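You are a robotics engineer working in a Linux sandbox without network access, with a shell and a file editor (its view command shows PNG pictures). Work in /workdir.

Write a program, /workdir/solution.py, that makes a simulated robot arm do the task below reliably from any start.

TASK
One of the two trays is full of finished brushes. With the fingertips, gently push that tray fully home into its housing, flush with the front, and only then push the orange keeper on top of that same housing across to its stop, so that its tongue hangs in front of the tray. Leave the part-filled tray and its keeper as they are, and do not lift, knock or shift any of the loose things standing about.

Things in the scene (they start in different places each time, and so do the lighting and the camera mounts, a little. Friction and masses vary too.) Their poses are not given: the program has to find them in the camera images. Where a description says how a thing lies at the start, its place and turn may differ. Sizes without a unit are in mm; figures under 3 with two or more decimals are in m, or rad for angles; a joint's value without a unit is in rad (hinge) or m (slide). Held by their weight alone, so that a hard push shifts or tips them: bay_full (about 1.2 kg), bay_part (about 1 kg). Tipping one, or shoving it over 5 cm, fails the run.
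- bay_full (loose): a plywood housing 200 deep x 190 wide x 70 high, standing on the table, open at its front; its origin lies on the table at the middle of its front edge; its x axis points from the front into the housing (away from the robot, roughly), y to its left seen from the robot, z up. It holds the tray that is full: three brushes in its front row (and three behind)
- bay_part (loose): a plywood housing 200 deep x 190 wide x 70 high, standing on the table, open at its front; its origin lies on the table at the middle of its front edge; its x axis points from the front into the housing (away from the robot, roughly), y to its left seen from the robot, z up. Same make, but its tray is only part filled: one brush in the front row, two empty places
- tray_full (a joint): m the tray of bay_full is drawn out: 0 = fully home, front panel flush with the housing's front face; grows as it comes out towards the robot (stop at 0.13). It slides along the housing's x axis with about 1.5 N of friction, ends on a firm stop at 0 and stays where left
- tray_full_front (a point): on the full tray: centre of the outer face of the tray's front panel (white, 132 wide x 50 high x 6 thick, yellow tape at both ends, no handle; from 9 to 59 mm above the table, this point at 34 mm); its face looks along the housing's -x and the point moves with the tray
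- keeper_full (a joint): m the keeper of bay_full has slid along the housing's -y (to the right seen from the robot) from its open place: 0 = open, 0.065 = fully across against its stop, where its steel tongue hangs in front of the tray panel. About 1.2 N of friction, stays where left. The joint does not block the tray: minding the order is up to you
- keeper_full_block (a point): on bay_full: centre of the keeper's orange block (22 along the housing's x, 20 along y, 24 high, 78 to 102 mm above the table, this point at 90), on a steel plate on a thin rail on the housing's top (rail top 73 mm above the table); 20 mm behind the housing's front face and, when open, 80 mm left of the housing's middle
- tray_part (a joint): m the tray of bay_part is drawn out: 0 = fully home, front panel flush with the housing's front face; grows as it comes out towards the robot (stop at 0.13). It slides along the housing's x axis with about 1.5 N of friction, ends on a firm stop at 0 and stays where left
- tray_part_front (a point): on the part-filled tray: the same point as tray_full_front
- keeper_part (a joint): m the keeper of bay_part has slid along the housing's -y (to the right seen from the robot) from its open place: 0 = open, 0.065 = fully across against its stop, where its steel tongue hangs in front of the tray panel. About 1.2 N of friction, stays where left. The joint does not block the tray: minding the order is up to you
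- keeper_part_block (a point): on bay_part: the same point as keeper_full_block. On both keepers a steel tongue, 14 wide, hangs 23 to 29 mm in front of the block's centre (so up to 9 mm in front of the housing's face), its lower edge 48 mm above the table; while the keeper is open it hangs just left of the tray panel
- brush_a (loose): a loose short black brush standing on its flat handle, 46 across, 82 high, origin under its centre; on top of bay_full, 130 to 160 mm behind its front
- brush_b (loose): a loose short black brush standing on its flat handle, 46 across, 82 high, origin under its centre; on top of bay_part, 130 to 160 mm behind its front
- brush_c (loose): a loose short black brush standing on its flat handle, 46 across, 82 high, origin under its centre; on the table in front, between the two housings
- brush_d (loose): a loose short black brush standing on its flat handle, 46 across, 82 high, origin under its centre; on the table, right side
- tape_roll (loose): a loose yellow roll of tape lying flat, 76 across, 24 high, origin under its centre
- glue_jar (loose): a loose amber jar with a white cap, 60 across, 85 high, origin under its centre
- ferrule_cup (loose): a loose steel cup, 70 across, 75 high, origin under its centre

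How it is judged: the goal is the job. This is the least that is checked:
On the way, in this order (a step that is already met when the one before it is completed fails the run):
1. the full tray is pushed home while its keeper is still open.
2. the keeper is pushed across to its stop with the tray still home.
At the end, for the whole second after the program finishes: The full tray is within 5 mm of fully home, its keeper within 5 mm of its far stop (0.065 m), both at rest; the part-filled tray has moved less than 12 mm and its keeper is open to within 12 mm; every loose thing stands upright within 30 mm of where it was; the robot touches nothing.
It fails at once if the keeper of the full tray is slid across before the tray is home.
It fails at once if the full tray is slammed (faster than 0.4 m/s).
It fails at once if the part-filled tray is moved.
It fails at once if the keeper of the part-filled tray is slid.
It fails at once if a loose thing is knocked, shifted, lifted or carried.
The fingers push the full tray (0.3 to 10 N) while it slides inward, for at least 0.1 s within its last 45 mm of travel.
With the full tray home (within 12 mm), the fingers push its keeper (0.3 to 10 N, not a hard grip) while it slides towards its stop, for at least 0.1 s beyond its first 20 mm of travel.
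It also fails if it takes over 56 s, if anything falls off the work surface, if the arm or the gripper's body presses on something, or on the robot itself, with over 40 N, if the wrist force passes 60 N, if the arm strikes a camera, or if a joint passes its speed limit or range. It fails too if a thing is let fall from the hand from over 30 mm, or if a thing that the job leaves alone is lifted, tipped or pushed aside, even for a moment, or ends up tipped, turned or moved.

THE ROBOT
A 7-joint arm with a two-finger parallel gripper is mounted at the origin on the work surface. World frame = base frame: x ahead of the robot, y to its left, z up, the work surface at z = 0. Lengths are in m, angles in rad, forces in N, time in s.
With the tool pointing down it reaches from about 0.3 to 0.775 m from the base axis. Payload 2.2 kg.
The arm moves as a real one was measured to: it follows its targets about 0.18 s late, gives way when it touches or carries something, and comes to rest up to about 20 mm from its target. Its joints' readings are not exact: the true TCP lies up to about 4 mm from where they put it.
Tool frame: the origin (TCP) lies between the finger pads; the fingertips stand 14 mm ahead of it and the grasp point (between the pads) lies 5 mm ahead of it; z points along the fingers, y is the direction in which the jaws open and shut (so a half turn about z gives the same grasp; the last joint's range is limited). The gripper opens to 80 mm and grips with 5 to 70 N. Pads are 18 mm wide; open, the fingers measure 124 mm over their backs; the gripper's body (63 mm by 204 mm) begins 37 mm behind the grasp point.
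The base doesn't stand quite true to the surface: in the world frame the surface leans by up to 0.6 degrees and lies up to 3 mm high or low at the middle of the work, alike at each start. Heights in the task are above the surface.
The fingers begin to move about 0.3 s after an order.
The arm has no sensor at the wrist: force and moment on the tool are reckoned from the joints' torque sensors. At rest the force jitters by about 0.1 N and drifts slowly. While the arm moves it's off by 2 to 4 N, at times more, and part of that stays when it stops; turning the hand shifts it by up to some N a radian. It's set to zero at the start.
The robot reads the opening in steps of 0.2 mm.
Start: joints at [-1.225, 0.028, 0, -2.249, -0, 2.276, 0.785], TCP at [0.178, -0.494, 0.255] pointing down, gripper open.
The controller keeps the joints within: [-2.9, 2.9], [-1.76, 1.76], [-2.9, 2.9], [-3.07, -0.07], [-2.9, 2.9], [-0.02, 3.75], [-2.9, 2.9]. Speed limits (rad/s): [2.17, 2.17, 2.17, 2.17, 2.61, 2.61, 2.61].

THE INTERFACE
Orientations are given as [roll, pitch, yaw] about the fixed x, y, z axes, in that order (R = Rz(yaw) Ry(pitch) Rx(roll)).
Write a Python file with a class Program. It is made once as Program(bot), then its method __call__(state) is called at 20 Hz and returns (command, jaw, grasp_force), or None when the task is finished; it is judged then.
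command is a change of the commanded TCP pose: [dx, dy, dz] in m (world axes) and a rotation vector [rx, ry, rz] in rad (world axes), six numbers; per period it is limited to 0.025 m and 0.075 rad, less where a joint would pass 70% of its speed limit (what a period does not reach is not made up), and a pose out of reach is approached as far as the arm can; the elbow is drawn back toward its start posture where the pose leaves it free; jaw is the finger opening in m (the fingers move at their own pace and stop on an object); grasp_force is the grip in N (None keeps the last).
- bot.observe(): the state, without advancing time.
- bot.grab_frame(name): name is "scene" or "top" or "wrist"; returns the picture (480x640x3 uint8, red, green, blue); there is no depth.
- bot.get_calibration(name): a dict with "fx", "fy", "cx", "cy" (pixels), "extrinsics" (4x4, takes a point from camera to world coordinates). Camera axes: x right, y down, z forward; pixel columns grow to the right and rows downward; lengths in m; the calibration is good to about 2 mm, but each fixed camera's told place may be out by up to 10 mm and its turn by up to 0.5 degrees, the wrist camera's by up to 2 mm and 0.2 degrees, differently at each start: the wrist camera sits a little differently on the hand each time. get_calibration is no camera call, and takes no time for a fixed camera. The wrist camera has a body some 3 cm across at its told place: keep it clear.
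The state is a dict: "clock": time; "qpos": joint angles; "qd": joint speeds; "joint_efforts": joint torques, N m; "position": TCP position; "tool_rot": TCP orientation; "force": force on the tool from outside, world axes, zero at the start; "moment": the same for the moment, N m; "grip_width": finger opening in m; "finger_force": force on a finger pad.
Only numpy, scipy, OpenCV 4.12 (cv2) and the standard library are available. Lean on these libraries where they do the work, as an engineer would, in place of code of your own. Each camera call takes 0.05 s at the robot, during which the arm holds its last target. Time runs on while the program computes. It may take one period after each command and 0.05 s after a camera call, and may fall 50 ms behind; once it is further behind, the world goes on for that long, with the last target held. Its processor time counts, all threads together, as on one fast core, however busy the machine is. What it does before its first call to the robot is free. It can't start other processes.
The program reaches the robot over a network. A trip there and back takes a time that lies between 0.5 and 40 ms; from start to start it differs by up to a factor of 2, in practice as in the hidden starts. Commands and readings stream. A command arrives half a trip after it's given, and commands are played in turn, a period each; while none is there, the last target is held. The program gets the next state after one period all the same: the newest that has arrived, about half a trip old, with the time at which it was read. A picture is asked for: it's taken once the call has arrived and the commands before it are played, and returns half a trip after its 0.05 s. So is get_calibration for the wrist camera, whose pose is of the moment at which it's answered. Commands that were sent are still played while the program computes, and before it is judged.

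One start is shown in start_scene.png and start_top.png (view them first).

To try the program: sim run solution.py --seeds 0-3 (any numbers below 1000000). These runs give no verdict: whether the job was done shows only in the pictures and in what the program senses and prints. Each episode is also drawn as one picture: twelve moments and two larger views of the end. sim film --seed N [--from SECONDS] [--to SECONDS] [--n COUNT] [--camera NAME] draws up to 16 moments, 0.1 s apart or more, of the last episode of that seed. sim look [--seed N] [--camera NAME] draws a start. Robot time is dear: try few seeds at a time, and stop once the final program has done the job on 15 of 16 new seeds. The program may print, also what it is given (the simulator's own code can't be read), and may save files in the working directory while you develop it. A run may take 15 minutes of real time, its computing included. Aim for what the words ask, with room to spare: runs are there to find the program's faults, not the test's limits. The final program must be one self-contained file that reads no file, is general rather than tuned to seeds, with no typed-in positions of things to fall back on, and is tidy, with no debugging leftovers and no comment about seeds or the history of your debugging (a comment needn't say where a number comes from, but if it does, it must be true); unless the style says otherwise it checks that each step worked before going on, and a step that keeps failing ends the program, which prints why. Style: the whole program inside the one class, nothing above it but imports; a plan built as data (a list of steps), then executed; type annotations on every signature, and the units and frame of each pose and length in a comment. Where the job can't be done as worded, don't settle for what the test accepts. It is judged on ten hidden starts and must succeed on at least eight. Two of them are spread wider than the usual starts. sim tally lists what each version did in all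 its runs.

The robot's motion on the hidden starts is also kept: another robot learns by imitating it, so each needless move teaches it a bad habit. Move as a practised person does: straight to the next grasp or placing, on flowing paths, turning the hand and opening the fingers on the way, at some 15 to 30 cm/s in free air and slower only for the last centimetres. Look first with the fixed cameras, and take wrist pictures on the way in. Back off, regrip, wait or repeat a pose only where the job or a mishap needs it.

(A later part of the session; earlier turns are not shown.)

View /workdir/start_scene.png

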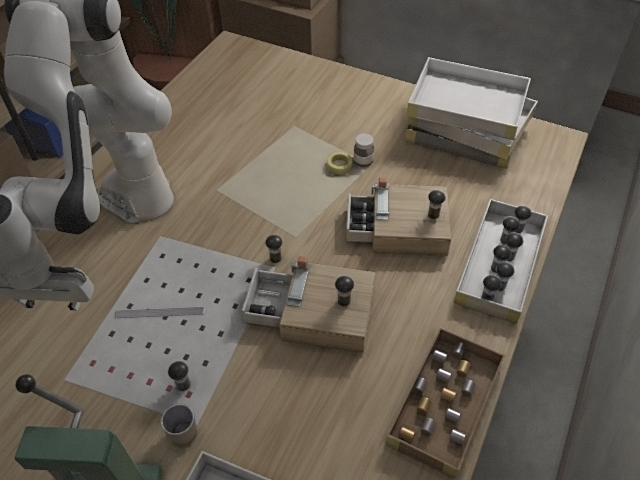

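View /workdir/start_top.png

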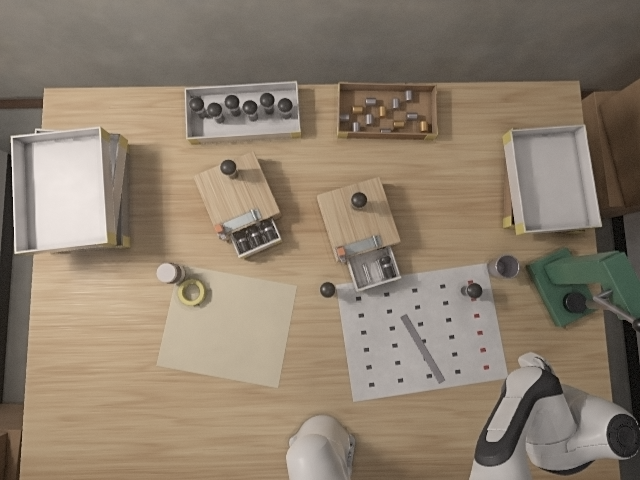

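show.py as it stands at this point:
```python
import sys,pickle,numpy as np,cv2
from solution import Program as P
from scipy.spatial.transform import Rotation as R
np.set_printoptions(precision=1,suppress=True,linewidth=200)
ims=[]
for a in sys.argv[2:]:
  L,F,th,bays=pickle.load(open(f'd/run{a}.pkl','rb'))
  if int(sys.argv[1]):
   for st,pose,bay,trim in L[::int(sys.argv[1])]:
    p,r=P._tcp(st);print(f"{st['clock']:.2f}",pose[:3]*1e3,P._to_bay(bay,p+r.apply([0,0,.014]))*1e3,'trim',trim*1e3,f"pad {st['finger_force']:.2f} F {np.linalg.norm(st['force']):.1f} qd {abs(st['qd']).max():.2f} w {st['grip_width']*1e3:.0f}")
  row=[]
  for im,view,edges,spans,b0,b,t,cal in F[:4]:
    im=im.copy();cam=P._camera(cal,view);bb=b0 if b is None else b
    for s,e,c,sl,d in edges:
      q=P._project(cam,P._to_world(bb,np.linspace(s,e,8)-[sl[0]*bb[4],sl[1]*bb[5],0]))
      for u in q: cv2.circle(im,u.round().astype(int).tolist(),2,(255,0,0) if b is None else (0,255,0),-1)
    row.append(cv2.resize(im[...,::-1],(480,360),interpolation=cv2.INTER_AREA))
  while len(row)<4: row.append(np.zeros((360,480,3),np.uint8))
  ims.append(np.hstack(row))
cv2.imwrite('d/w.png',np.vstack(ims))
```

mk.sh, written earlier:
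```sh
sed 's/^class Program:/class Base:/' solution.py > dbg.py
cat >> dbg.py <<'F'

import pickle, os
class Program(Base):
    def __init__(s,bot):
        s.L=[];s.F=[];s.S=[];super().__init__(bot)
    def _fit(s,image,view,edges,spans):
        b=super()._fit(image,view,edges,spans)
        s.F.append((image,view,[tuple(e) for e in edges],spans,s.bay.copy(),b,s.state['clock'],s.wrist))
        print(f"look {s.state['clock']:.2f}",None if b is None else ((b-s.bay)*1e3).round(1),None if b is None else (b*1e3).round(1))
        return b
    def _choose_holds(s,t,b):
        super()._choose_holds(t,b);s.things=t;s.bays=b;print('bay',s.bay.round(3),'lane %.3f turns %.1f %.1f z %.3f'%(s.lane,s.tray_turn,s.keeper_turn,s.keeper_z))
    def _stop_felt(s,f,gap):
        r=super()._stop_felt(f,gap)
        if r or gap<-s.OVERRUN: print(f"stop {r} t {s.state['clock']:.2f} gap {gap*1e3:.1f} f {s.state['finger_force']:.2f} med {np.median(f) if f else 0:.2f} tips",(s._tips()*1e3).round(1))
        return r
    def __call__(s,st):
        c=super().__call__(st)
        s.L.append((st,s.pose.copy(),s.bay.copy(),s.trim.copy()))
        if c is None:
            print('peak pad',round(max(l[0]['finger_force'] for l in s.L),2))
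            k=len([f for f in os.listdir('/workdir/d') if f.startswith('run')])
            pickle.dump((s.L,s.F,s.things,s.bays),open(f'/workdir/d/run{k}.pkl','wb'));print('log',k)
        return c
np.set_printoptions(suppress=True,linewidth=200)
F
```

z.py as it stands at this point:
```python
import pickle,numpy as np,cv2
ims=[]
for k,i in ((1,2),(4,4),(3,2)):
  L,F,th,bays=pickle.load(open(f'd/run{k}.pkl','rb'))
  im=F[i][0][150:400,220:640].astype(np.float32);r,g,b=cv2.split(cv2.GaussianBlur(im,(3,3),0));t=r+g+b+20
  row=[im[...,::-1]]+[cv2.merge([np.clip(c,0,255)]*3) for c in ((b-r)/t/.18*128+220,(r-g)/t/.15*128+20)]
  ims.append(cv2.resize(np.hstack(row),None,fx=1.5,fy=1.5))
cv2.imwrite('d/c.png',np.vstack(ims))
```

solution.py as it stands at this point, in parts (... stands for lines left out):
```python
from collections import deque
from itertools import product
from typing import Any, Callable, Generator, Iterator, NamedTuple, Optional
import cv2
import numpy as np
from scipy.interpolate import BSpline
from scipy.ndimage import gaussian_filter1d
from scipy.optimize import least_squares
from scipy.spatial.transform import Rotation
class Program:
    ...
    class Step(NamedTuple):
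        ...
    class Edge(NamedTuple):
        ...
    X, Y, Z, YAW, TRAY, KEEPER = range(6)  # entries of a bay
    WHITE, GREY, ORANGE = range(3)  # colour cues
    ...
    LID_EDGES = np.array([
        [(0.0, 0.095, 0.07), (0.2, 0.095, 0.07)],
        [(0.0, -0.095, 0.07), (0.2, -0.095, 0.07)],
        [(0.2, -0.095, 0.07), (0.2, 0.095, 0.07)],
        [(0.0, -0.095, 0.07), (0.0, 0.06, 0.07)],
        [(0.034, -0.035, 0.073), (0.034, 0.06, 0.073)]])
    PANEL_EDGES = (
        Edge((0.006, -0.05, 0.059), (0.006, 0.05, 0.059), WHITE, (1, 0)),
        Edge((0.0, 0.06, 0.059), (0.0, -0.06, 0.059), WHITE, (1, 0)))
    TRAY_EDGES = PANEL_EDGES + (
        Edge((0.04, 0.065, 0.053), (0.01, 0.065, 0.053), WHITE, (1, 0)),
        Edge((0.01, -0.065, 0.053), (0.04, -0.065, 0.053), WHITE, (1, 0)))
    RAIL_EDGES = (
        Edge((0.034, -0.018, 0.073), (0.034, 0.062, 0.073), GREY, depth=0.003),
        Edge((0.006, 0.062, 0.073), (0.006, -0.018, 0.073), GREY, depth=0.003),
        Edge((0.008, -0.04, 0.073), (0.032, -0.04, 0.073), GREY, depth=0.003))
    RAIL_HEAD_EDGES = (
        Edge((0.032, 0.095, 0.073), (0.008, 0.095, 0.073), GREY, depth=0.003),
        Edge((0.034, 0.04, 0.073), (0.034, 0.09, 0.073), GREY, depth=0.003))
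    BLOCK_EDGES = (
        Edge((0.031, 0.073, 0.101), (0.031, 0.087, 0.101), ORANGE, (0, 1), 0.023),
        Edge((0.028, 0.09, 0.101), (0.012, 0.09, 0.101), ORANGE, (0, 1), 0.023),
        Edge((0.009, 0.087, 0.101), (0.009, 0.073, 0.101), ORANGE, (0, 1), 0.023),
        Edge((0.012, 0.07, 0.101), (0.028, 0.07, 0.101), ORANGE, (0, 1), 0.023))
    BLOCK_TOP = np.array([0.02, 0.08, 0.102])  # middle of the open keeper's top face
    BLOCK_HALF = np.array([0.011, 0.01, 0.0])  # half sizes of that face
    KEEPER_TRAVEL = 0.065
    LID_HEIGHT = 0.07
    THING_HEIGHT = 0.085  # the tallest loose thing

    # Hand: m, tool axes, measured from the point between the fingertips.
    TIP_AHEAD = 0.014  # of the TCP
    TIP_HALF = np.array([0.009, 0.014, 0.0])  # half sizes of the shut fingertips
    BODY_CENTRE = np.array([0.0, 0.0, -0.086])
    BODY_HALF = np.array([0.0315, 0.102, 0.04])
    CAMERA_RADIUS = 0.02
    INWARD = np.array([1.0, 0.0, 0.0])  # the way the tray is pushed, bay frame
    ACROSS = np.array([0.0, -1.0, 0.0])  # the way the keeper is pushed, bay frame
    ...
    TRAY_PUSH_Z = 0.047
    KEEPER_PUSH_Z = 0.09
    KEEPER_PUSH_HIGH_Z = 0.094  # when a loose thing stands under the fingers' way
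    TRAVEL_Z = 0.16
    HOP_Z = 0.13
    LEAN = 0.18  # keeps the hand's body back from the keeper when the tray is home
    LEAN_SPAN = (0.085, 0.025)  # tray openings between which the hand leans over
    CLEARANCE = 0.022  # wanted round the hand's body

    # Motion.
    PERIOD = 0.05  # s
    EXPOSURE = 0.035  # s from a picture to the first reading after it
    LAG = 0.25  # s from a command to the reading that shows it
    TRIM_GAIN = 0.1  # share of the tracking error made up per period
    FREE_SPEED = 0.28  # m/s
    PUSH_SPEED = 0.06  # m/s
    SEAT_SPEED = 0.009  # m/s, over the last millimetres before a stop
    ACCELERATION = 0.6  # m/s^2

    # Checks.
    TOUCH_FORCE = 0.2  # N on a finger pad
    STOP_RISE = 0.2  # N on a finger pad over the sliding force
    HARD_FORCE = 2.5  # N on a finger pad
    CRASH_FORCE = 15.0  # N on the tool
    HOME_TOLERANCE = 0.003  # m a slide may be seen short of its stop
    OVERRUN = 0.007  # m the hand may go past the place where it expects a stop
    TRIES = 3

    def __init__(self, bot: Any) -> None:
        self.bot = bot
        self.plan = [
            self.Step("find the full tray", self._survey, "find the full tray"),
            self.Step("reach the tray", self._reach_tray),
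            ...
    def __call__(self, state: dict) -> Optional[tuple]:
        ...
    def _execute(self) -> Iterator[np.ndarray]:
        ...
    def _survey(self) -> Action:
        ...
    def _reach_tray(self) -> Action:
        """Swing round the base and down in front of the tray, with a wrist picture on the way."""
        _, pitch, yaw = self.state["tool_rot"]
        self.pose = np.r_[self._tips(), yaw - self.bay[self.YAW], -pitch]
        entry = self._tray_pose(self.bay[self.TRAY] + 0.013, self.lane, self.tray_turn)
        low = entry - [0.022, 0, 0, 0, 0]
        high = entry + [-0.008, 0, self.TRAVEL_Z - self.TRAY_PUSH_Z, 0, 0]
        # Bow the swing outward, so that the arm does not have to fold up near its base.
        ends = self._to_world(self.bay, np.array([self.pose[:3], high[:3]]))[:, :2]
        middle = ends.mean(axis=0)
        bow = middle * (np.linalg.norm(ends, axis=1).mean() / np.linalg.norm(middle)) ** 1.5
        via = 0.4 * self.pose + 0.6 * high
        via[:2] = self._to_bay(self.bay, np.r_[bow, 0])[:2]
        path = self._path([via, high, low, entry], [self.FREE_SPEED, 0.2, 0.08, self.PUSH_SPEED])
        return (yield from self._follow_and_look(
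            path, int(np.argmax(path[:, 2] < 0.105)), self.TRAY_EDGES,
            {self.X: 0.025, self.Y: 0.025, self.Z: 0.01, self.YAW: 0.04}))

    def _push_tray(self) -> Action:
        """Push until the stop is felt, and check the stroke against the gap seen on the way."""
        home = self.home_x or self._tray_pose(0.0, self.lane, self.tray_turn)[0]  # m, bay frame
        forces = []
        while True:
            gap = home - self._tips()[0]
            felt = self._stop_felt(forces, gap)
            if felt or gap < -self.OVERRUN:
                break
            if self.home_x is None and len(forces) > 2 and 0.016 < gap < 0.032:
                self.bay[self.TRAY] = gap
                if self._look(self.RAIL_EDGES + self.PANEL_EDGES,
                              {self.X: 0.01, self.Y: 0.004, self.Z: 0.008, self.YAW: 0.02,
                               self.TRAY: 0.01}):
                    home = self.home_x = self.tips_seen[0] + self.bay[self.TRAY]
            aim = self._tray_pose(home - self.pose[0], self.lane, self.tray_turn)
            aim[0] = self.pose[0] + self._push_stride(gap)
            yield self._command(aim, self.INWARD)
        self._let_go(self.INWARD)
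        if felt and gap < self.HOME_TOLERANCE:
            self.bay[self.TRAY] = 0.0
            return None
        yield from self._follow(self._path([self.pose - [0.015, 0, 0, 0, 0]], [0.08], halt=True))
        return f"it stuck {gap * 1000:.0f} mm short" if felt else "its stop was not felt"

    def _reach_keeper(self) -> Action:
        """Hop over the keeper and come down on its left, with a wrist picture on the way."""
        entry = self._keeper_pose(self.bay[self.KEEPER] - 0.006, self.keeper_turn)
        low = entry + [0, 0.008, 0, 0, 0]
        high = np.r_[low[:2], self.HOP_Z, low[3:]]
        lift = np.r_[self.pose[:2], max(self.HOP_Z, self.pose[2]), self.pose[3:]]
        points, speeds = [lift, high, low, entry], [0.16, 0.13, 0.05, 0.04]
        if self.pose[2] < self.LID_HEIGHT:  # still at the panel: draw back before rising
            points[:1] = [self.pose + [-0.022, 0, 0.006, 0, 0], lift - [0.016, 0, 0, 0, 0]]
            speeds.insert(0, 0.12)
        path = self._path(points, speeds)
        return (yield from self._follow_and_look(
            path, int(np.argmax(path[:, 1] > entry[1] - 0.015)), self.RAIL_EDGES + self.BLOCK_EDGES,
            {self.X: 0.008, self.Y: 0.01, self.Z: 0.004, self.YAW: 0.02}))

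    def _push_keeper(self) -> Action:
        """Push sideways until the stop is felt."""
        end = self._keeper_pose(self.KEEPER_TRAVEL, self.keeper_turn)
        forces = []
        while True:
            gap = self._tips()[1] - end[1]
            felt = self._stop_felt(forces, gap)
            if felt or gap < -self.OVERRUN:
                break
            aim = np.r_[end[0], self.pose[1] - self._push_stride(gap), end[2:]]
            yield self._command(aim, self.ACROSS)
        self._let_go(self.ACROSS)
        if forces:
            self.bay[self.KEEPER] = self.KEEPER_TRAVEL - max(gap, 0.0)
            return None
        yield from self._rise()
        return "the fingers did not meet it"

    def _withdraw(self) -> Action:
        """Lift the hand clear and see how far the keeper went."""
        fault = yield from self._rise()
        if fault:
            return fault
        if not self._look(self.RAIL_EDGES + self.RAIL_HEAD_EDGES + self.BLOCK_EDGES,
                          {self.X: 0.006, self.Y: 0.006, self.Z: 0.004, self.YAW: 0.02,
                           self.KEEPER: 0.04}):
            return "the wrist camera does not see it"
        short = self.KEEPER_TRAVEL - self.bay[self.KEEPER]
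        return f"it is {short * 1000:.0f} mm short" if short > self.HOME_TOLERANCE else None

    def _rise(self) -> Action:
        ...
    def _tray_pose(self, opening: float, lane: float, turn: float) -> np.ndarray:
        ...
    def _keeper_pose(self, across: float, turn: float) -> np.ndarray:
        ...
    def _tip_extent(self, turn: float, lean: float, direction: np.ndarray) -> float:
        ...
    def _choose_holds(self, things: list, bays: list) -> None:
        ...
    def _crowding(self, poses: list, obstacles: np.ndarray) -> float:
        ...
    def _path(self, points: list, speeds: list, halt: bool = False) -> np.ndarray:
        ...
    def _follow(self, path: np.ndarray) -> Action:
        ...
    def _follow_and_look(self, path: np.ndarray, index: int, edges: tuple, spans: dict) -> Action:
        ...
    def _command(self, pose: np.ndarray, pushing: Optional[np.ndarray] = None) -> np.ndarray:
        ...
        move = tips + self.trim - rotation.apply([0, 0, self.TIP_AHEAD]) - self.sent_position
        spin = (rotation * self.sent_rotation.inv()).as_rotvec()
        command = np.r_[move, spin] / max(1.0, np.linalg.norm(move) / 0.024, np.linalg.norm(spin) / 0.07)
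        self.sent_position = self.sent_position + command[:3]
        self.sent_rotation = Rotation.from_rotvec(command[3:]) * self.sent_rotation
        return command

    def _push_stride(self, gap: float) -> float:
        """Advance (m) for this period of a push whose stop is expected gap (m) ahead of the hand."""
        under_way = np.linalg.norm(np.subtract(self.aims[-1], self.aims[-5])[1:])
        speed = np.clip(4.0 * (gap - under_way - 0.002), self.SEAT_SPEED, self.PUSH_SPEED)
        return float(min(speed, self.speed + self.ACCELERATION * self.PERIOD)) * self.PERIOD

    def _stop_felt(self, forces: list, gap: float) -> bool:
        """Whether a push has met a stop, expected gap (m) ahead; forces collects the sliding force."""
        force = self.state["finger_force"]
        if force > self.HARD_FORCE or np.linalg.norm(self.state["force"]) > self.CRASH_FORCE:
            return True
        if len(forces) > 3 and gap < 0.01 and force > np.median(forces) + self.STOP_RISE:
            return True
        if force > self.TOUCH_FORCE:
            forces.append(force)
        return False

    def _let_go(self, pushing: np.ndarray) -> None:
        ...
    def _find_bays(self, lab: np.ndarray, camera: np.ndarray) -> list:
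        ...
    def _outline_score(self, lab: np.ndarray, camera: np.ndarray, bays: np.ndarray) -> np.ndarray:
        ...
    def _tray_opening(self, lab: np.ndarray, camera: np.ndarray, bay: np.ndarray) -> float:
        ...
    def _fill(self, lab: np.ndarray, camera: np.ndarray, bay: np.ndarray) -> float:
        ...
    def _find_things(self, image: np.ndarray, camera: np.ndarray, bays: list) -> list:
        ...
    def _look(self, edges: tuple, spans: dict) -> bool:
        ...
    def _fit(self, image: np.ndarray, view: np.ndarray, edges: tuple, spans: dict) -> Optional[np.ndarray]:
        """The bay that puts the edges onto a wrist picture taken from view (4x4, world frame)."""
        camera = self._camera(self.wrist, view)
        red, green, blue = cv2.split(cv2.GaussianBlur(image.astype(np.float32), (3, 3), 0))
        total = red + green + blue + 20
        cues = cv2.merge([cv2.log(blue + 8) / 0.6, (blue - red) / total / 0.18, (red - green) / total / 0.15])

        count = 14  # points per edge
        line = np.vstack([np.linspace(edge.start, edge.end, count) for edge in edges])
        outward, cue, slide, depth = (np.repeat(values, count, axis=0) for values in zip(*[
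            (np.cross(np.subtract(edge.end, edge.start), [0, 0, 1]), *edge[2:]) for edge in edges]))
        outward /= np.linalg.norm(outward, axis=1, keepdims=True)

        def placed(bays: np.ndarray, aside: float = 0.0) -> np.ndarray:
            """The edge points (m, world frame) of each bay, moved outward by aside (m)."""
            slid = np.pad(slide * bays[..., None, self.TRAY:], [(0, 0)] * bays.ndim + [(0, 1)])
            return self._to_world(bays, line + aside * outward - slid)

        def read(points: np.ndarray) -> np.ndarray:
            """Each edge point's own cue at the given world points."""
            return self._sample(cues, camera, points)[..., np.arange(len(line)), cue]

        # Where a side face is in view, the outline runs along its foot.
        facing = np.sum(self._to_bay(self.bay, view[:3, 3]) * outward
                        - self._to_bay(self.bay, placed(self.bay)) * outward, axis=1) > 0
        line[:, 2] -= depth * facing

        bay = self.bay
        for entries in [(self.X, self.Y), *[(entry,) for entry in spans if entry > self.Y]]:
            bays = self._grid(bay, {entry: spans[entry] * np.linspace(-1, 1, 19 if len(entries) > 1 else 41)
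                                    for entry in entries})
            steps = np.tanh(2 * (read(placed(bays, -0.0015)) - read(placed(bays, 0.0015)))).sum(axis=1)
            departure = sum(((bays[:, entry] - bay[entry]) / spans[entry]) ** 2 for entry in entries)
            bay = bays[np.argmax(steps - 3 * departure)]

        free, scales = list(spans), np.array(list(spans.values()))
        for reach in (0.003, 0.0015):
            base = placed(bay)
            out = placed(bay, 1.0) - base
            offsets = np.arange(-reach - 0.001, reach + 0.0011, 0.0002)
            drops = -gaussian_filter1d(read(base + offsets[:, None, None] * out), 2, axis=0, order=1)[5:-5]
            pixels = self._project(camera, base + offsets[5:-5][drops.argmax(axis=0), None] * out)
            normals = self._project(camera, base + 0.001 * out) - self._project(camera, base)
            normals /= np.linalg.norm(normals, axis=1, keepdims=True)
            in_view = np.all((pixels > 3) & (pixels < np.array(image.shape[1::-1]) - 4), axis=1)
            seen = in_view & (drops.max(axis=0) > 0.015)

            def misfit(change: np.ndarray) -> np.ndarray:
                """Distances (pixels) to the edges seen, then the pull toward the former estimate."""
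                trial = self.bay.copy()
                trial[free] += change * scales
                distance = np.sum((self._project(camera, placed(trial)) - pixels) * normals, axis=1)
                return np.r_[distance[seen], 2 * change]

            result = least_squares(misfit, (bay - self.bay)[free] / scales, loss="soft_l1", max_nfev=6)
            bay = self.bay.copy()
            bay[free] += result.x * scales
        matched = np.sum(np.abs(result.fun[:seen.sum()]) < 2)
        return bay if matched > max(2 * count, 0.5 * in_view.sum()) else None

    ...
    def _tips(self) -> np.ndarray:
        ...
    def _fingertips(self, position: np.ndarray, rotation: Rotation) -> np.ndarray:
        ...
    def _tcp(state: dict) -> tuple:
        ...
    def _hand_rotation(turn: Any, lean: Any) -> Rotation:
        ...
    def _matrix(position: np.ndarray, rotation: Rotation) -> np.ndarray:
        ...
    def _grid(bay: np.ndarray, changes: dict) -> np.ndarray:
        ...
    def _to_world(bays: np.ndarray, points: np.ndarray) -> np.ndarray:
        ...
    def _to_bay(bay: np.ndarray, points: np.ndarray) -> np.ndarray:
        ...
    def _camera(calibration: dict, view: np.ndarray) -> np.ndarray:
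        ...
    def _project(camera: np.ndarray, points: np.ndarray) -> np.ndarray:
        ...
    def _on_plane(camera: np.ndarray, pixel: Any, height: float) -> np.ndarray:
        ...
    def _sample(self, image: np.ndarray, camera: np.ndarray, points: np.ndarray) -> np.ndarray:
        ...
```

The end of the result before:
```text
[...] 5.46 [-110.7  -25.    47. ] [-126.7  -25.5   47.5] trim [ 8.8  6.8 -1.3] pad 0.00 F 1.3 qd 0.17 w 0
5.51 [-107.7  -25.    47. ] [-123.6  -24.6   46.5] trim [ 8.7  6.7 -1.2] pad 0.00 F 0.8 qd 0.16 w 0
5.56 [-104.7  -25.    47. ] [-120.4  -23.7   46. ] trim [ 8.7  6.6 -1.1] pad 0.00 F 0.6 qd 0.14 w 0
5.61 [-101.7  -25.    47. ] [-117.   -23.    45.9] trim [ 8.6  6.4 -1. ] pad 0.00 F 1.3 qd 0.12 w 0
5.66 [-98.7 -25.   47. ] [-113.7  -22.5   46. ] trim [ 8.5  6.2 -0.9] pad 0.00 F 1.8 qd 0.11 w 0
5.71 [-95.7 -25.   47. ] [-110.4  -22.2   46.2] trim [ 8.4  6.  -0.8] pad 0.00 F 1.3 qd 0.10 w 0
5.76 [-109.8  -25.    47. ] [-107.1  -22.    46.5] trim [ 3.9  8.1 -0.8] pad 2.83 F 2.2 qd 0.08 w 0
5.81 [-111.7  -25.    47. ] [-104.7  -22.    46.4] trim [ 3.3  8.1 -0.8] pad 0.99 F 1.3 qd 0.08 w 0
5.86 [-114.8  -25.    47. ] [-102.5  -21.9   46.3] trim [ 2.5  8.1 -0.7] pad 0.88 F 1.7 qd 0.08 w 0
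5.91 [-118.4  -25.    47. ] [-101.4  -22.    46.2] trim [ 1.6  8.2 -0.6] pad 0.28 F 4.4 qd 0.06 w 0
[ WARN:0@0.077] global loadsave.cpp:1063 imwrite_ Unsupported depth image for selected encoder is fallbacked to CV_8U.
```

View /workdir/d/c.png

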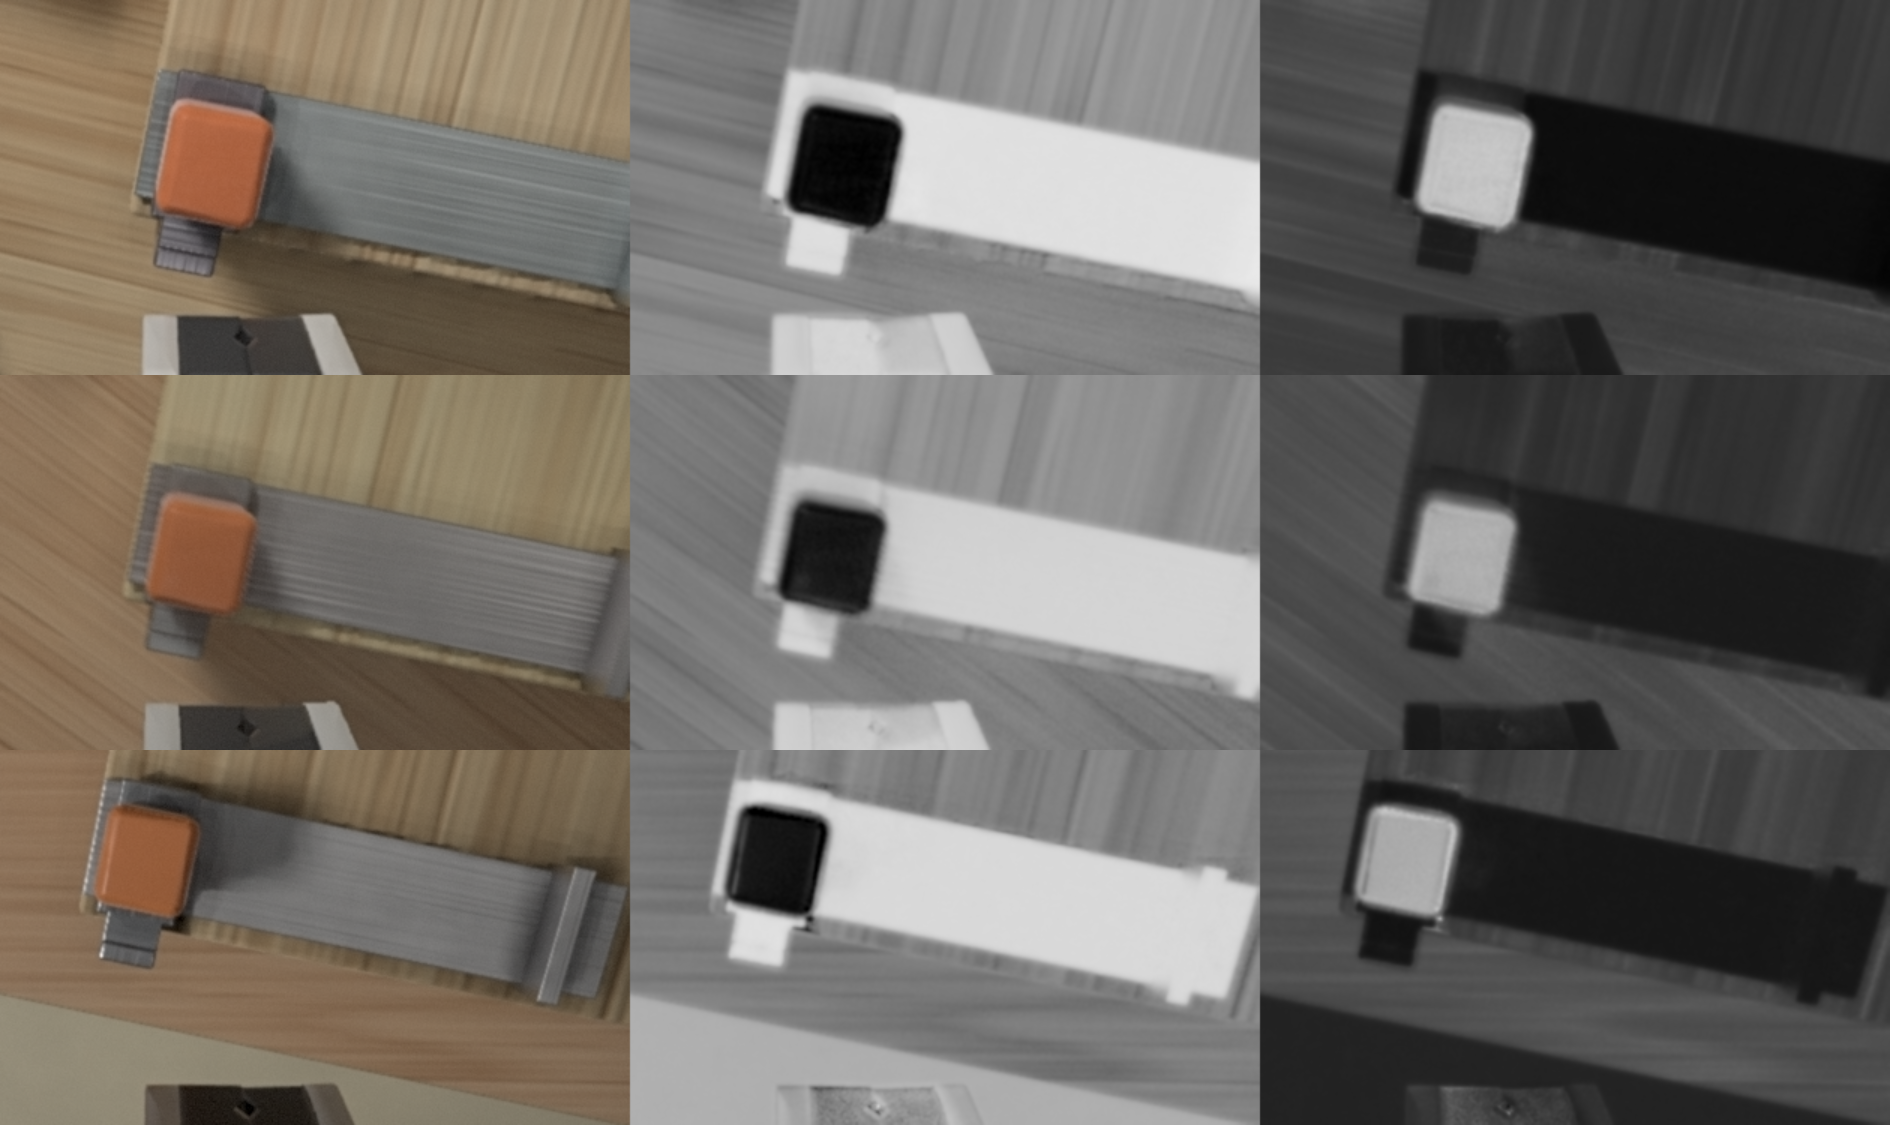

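```bash
cd /workdir; python3 - <<'E'
s=open('solution.py').read()
def r(a,b):
    global s
    assert s.count(a)==1,a
    s=s.replace(a,b)
r('''"""Distances (pixels) to the edges seen, then the pull toward the former estimate."""''','''"""Distances (pixels, large ones damped) to the edges seen, then the pull of the prior."""''')
r("return np.r_[distance[seen], 2 * change]","return np.r_[np.arcsinh(distance[seen]), 6 * change]")
r(', loss="soft_l1", max_nfev=6)',', max_nfev=8)')
r("result.fun[:seen.sum()]) < 2)","result.fun[:seen.sum()]) < np.arcsinh(3))")
r("""        Edge((0.008, -0.04, 0.073), (0.032, -0.04, 0.073), GREY, depth=0.003))
    RAIL_HEAD_EDGES = (
        Edge((0.032, 0.095, 0.073), (0.008, 0.095, 0.073), GREY, depth=0.003),
        Edge((0.034, 0.04, 0.073), (0.034, 0.09, 0.073), GREY, depth=0.003))
""","""        Edge((0.008, -0.04, 0.073), (0.032, -0.04, 0.073), GREY, depth=0.003),
        Edge((0.032, 0.095, 0.073), (0.008, 0.095, 0.073), GREY, depth=0.003))
""")
r("self.RAIL_EDGES + self.RAIL_HEAD_EDGES + self.BLOCK_EDGES","self.RAIL_EDGES + self.BLOCK_EDGES")
open('solution.py','w').write(s)
E
cat > cal.py <<'E'
import pickle,numpy as np,cv2,sys
from solution import Program as P
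from scipy.ndimage import gaussian_filter1d
np.set_printoptions(precision=1,suppress=True,linewidth=200)
p=P.__new__(P);X,Y,Z,YAW,T,K=range(6)
def offs(im,view,cal,b,edges):
    r,g,bl=cv2.split(cv2.GaussianBlur(im.astype(np.float32),(3,3),0));t=r+g+bl+20
    cues=cv2.merge([cv2.log(bl+8)/.6,(bl-r)/t/.18,(r-g)/t/.15]);cam=p._camera(cal,view);out=[]
    for e in edges:
        l=np.linspace(e.start,e.end,30)-[e.slide[0]*b[4],e.slide[1]*b[5],0];n=np.cross(np.subtract(e.end,e.start),[0,0,1]);n/=np.linalg.norm(n)
        if (p._to_bay(b,view[:3,3])-l[15])@n>0:l[:,2]-=e.depth
        px=p._project(cam,p._to_world(b,l));ok=((px>8)&(px<[632,472])).all(1)
        o=np.arange(-.004,.004,.0001);v=p._sample(cues,cam,p._to_world(b,l+o[:,None,None]*n))[...,e.cue]
        d=-gaussian_filter1d(v,4,axis=0,order=1);out.append(np.median(o[d.argmax(0)][ok])*1e3 if ok.sum()>3 else np.nan)
    return np.array(out)
if __name__=='__main__':
 for k in map(int,sys.argv[1:]):
  L,F,th,bays=pickle.load(open(f'd/run{k}.pkl','rb'));print('run',k);b=None
  for im,view,edges,spans,b0,b1,t,cal in F:
    p.wrist=cal;p.bay=b0.copy()
    if b is not None:p.bay[:4]=b[:4]
    if T in spans: E=P.RAIL_EDGES+P.PANEL_EDGES;sp={X:.008,Y:.002,Z:.001,YAW:.02,T:.008};n='mid '
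    elif K in spans: E=P.RAIL_EDGES+P.BLOCK_EDGES;sp={X:.008,Y:.008,Z:.006,YAW:.02,K:.04};n='end '
    elif spans[X]>.02: E=P.TRAY_EDGES;sp=spans;n='tray'
    else: E=P.RAIL_EDGES+P.BLOCK_EDGES;sp={X:.008,Y:.01,Z:.001,YAW:.02};n='keep'
    r=p._fit(im,view,E,sp)
    if r is None: print(n,None);continue
    b=r;print(n,r*1e3,offs(im,view,cal,r,E),'cam',p._to_bay(r,view[:3,3])*1e3)
E
python3 cal.py 0 1 2 3 4
```

```text
run 0
tray [619.9 138.   -3.4 132.5  91.    0. ] [ 0.2  0.1 -0.1 -0. ] cam [-81.2  18.9 234.8]
mid  [618.8 137.9  -3.4 135.   36.3   0. ] [ nan -0.   nan  nan -0.1 -0.5] cam [  3.3  25.2 145.9]
mid  [618.5 137.8  -3.4 136.3  28.8   0. ] [ 1.6 -0.   nan  nan -0.2 -0.5] cam [  9.   24.4 146.8]
keep [617.3 144.6  -3.4 137.9   0.    0. ] [ 0.9  0.4  nan -1.2 -0.8 -0.4 -0.2 -0. ] cam [ 31.7  85.4 244.9]
end  [617.8 142.6  -3.  134.8   0.   65. ] [ 0.9 -0.1  0.1 -0.  -2.2 -0.4  0.  -1.6] cam [ 40.7  76.  270.7]
run 1
tray [ 509.8 -129.4   -3.8   14.3   99.     0. ] [ 0.7  0.8 -0.1 -0. ] cam [-84.2  30.  234.5]
mid  [ 514.6 -129.5   -3.8   16.5   33.4    0. ] [ 2.8 -0.2  nan  nan -0.2 -0.3] cam [  1.4  24.  147. ]
keep None
end  [ 511.2 -130.1   -3.8   17.2    0.    63. ] [ 1.1  0.9 -0.   2.4 -0.  -0.4  0.  -0.3] cam [ 56.7  79.8 251.2]
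run 2
tray [ 555.1  243.8   -7.1 -446.    97.     0. ] [-0.  -0.1 -0.2 -0. ] cam [-79.7 -14.9 232.2]
mid  [ 556.9  243.3   -7.1 -445.8   32.6    0. ] [ 2.6 -0.  -0.   nan -0.1 -0.3] cam [  4.1  -0.1 152.5]
run 3
tray [ 520.5  211.8   -4.6 -216.1   89.     0. ] [-0.3 -0.3 -0.  -0. ] cam [-58.4  17.1 232.8]
mid  [ 520.2  211.8   -4.5 -214.7   32.3    0. ] [ 2.3 -0.   nan  nan -0.2 -0.5] cam [  4.7  21.7 148.3]
keep [ 522.   215.2   -4.2 -214.     0.     0. ] [ 1.6  0.4  1.1 -0.1 -0.7  0.1 -0.2 -0.9] cam [ 32.3  80.7 247.2]
end  [ 521.   213.4   -0.1 -216.1    0.    65.2] [ 1.3  0.2  0.1  0.1 -0.8 -0.4 -0.  -1.9] cam [ 51.3  80.2 271.5]
run 4
tray [513.7 -76.7  -3.  408.   74.    0. ] [ 2.  -0.  -0.  -0.1] cam [-46.1  29.5 235.1]
mid  [517.4 -76.6  -3.1 408.5  34.1   0. ] [ 2.6 -0.   nan  nan -0.2 -0.3] cam [  1.9  24.7 148.3]
mid  [516.1 -76.6  -3.1 408.8  26.4   0. ] [ 2.7 -0.   nan  nan  2.6 -0.1] cam [  8.5  24.1 148.6]
mid  None
keep [512.8 -70.8  -3.2 410.5   0.    0. ] [ 0.4  1.4  nan -0.3 -2.9 -0.7 -0.2 -0.9] cam [ 46.2  93.6 240. ]
end  [512.5 -75.3   0.2 411.3   0.   63.8] [ 0.7  0.8  0.1  0.1 -0.7 -1.  -0.2 -0.3] cam [ 57.3  77.5 245.8]
```

```bash
cd /workdir; python3 - <<'E'
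s=open('solution.py').read()
def r(a,b,n=1):
    global s
    assert s.count(a)==n,(a,s.count(a))
    s=s.replace(a,b)
s=s.replace("(0.034, ","(0.035, ")
r("Edge((0.006, 0.062, 0.073), (0.006, -0.018, 0.073)","Edge((0.005, 0.062, 0.073), (0.005, -0.018, 0.073)")
a=s.index("    BLOCK_EDGES = (");b=s.index("    BLOCK_TOP =")
s=s[:a]+'''    BLOCK_EDGES = (  # a little inside the block's nominal outline, as its edges are rounded
        Edge((0.0305, 0.073, 0.1), (0.0305, 0.087, 0.1), ORANGE, (0, 1), 0.02),
        Edge((0.028, 0.0895, 0.1), (0.012, 0.0895, 0.1), ORANGE, (0, 1), 0.02),
        Edge((0.0095, 0.087, 0.1), (0.0095, 0.073, 0.1), ORANGE, (0, 1), 0.02),
        Edge((0.012, 0.0705, 0.1), (0.028, 0.0705, 0.1), ORANGE, (0, 1), 0.02))
'''+s[b:]
r("""{self.X: 0.01, self.Y: 0.004, self.Z: 0.008, self.YAW: 0.02,
                               self.TRAY: 0.01}""","""{self.X: 0.01, self.Y: 0.002, self.Z: 0.001, self.YAW: 0.02,
                               self.TRAY: 0.008}""")
r("{self.X: 0.008, self.Y: 0.01, self.Z: 0.004, self.YAW: 0.02}","{self.X: 0.01, self.Y: 0.014, self.Z: 0.002, self.YAW: 0.02}")
r("{self.X: 0.006, self.Y: 0.006, self.Z: 0.004,","{self.X: 0.008, self.Y: 0.008, self.Z: 0.005,")
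r("""    HOME_TOLERANCE = 0.003  # m a slide may be seen short of its stop
    OVERRUN = 0.007  # m the hand may go past the place where it expects a stop
""","""    STOP_WINDOW = 0.006  # m either side of where the camera puts a stop, within which it must be felt
    KEEPER_TOLERANCE = 0.004  # m the keeper may be seen short of its stop
""")
r("-self.OVERRUN","-self.STOP_WINDOW",2)
r("gap < self.HOME_TOLERANCE","gap < self.STOP_WINDOW")
r("short > self.HOME_TOLERANCE","short > self.KEEPER_TOLERANCE")
r("    PUSH_SPEED = 0.06  # m/s\n","    TOUCH_SPEED = 0.04  # m/s, until the fingers meet a slide\n    PUSH_SPEED = 0.065  # m/s\n")
r("0.2, 0.08, self.PUSH_SPEED]","0.2, 0.08, self.TOUCH_SPEED]")
r("[0.16, 0.13, 0.05, 0.04]","[0.16, 0.13, 0.05, self.TOUCH_SPEED]")
r("self._push_stride(gap)","self._push_stride(gap, bool(forces))",2)
r("def _push_stride(self, gap: float)","def _push_stride(self, gap: float, touching: bool)")
r("""        speed = np.clip(4.0 * (gap - under_way - 0.002), self.SEAT_SPEED, self.PUSH_SPEED)
""","""        speed = np.clip(4.0 * (gap - under_way - 0.003), self.SEAT_SPEED,
                        self.PUSH_SPEED if touching else self.TOUCH_SPEED)
""")
r("""        if force > self.HARD_FORCE or np.linalg.norm(self.state["force"]) > self.CRASH_FORCE:
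            return True
""","""        if np.linalg.norm(self.state["force"]) > self.CRASH_FORCE:
            return True
        if forces and min(force, forces[-1]) > self.HARD_FORCE:  # more than the blip of a first touch
            return True
""")
open('solution.py','w').write(s)
E
sed -i 's/OVERRUN/STOP_WINDOW/' mk.sh
sed -i 's/sp={X:.008,Y:.002,Z:.001,YAW:.02,T:.008}/sp={X:.01,Y:.002,Z:.001,YAW:.02,T:.008}/; s/sp={X:.008,Y:.01,Z:.001,YAW:.02}/sp={X:.01,Y:.014,Z:.002,YAW:.02}/; s/Z:.006/Z:.005/' cal.py
python3 cal.py 0 1 2 3 4
```

```text
run 0
tray [619.9 138.   -3.4 132.5  91.    0. ] [ 0.2  0.1 -0.1 -0. ] cam [-81.2  18.9 234.8]
mid  [619.7 137.9  -3.5 133.5  37.3   0. ] [ nan -0.   nan  nan -0.1 -0.5] cam [  2.4  25.3 146. ]
mid  [619.4 137.8  -3.7 134.7  29.8   0. ] [-0.2 -0.1  nan  nan -0.2 -0.5] cam [  8.1  24.6 147.1]
keep [617.6 143.9  -3.8 140.7   0.    0. ] [-0.2 -0.5  nan -0.5 -0.1  0.8  0.4 -0.1] cam [ 31.8  86.1 245.3]
end  [617.4 142.5  -3.  137.1   0.   64.4] [ 0.4 -1.5 -0.  -0.  -1.1 -0.   0.2 -0. ] cam [ 41.3  76.  270.6]
run 1
tray [ 509.8 -129.4   -3.8   14.3   99.     0. ] [ 0.7  0.8 -0.1 -0. ] cam [-84.2  30.  234.5]
mid  [ 515.6 -129.5   -3.8   15.    34.4    0. ] [ nan -0.2  nan  nan -0.2 -0.3] cam [  0.3  24.  147. ]
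keep [ 512.3 -125.    -4.4   24.7    0.     0. ] [ 0.3 -0.1  nan -0.6 -0.7 -0.  -0.1 -0.3] cam [ 40.6  95.4 232.3]
end  [ 511.9 -128.1   -0.5   23.2    0.    63.8] [-0.1 -0.5 -0.1 -0.   0.6  0.5  0.4  0.4] cam [ 56.5  77.4 248. ]
run 2
tray [ 555.1  243.8   -7.1 -446.    97.     0. ] [-0.  -0.1 -0.2 -0. ] cam [-79.7 -14.9 232.2]
mid  [ 557.8  242.9   -7.  -446.5   33.4    0. ] [ nan -0.1  0.1  nan -0.1 -0.2] cam [  3.1  -0.1 152.4]
run 3
tray [ 520.5  211.8   -4.6 -216.1   89.     0. ] [-0.3 -0.3 -0.  -0. ] cam [-58.4  17.1 232.8]
mid  [ 521.2  211.7   -4.4 -213.7   33.3    0. ] [ 0.3 -0.   nan  nan -0.2 -0.5] cam [  3.8  21.5 148.2]
keep [ 522.6  215.1   -3.  -207.3    0.     0. ] [ 0.3 -0.4  0.5 -0.4 -0.2  0.3  0.2 -0.2] cam [ 32.3  80.4 246. ]
end  [ 521.3  213.3   -0.1 -212.7    0.    64.4] [ 0.1 -0.6  0.2  0.1 -0.9 -0.2  1.1 -0.2] cam [ 51.2  80.  271.5]
run 4
tray [513.7 -76.7  -3.  408.   74.    0. ] [ 2.  -0.  -0.  -0.1] cam [-46.1  29.5 235.1]
mid  [518.3 -76.6  -3.  408.7  34.9   0. ] [ nan -0.2  nan  nan -0.2 -0.3] cam [  1.1  25.  148.2]
mid  [517.3 -76.6  -2.8 410.4  27.3   0. ] [ 0.6 -0.   nan  nan  2.5 -0.1] cam [  7.5  24.5 148.3]
mid  [517.2 -76.5  -2.3 410.9  22.8   0. ] [0.2 0.2 nan nan 1.2 0.1] cam [ 11.2  24.1 147.6]
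keep [512.2 -71.1  -3.  411.    0.    0. ] [-0.  -0.2  nan -0.2 -1.6 -0.  -0.1 -0.3] cam [ 46.8  93.7 239.9]
end  [512.4 -75.3   0.5 410.3   0.   64.1] [-0.1 -0.4 -0.  -0.1  0.4  0.5  0.4  0.3] cam [ 57.4  77.4 245.5]
```

```bash
cd /workdir; sed -i 's/EXPOSURE = 0.035 /EXPOSURE = 0.05 /' solution.py; sh mk.sh; sim run dbg.py --seeds 11,4,3,8 | grep -v drawn; python3 show.py 0 5 6 7 8
```

View /workdir/d/w.png

```text
seed 11: ran (14.96 s, 0.18 s of it while the program computed)
  peaks (forces smoothed over 0.04 s; joint_speed as a share of its limit): {'wrist_N': 2.7, 'joint_speed': 0.28}
  printed:
    bay [ 0.545  0.245  0.    -0.42   0.097  0.   ] lane -0.025 turns 0.3 0.1 z 0.090
    look 4.56 [ 10.8  -3.3  -5.1 -28.8   0.    0. ] [ 556.   242.    -5.1 -448.8   97.     0. ]
    look 7.14 [ 1.  -1.4  0.1 16.5  3.9  0. ] [ 557.   240.5   -5.  -432.3   35.2    0. ]
    stop True t 8.09 gap 1.6 f 1.16 med 0.84 tips [-10.3 -23.9  46.5]
    look 9.68 [ 1.7  2.2  1.6 13.5  0.   0. ] [ 558.7  242.7   -3.4 -418.8    0.     0. ]
    stop True t 12.72 gap -0.4 f 1.18 med 0.66 tips [17.7 39.4 90.7]
    look 13.65 [-1.8 -1.5  1.2 -4.3  0.  -0.7] [ 556.8  241.2   -2.3 -423.1    0.    64.3]
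    Done: the full tray is home and its keeper is across.
    peak pad 1.23
    log 8
seed 4: ran (14.57 s, 0.17 s of it while the program computed)
  peaks (forces smoothed over 0.04 s; joint_speed as a share of its limit): {'wrist_N': 3.14, 'joint_speed': 0.27}
  printed:
    bay [0.589 0.131 0.    0.207 0.09  0.   ] lane 0.015 turns 0.5 0.2 z 0.090
    look 3.72 [  6.7  -1.2   2.1 -19.8   0.    0. ] [595.8 129.7   2.1 186.8  90.    0. ]
    look 6.18 None None
    look 6.30 None None
    look 6.42 None None
    stop True t 7.78 gap -1.8 f 1.37 med 0.78 tips [-12.7  14.3  46.8]
    look 9.14 [-1.   2.5 -0.7  2.5  0.   0. ] [594.7 132.2   1.5 189.3   0.    0. ]
    stop True t 12.34 gap -1.7 f 1.00 med 0.62 tips [19.5 38.7 90.3]
    look 13.26 [ 1.1 -2.5 -4.9 -3.3  0.  -0.9] [595.8 129.6  -3.4 186.    0.   64.1]
    Done: the full tray is home and its keeper is across.
    peak pad 1.54
    log 7
seed 3: ran (12.42 s, 0.14 s of it while the program computed)
  peaks (forces smoothed over 0.04 s; joint_speed as a share of its limit): {'wrist_N': 3.12, 'joint_speed': 0.26}
  printed:
    bay [ 0.638 -0.226  0.     0.253  0.082  0.   ] lane -0.005 turns 0.3 0.1 z 0.090
    look 2.52 [  0.    0.3  -1.3 -34.2   0.    0. ] [ 637.5 -225.5   -1.3  219.2   82.     0. ]
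    look 4.90 [ 2.2  0.1 -0.1 -5.5  2.2  0. ] [ 639.7 -225.4   -1.4  213.7   34.2    0. ]
    stop True t 5.70 gap 1.6 f 1.40 med 0.86 tips [-12.2  -4.3  45.6]
    look 7.18 [-4.7  5.7 -0.6  3.8  0.   0. ] [ 635.  -219.7   -2.   217.5    0.     0. ]
    stop True t 10.18 gap 0.7 f 1.30 med 0.84 tips [22.2 40.6 89.3]
    look 11.12 [-0.3 -1.6  2.2 -4.   0.  -0. ] [ 634.7 -221.3    0.2  213.6    0.    64.2]
    Done: the full tray is home and its keeper is across.
    peak pad 1.47
    log 5
seed 8: ran (14.14 s, 0.23 s of it while the program computed)
  peaks (forces smoothed over 0.04 s; joint_speed as a share of its limit): {'wrist_N': 2.86, 'joint_speed': 0.22}
  printed:
    bay [0.55  0.205 0.    0.293 0.087 0.   ] lane -0.005 turns 0.3 0.1 z 0.090
    look 3.94 [  0.5  -1.5  -3.3 -26.4   0.    0. ] [550.3 203.1  -3.3 266.9  87.    0. ]
    look 6.42 [ 2.1 -0.1  0.1  5.5  3.1  0. ] [552.4 203.   -3.2 272.5  32.6   0. ]
    stop True t 7.28 gap 1.4 f 1.22 med 0.84 tips [-11.   -4.7  46.5]
    look 8.76 [-3.2  7.   0.2  8.1  0.   0. ] [549.2 210.   -3.  280.6   0.    0. ]
    stop True t 11.86 gap -1.1 f 1.11 med 0.63 tips [19.6 38.7 90.8]
    look 12.78 [ 0.1 -2.4  1.3 -3.5  0.  -1. ] [549.3 207.6  -1.8 277.1   0.   64. ]
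    Done: the full tray is home and its keeper is across.
    peak pad 1.3
    log 6
4 run
```

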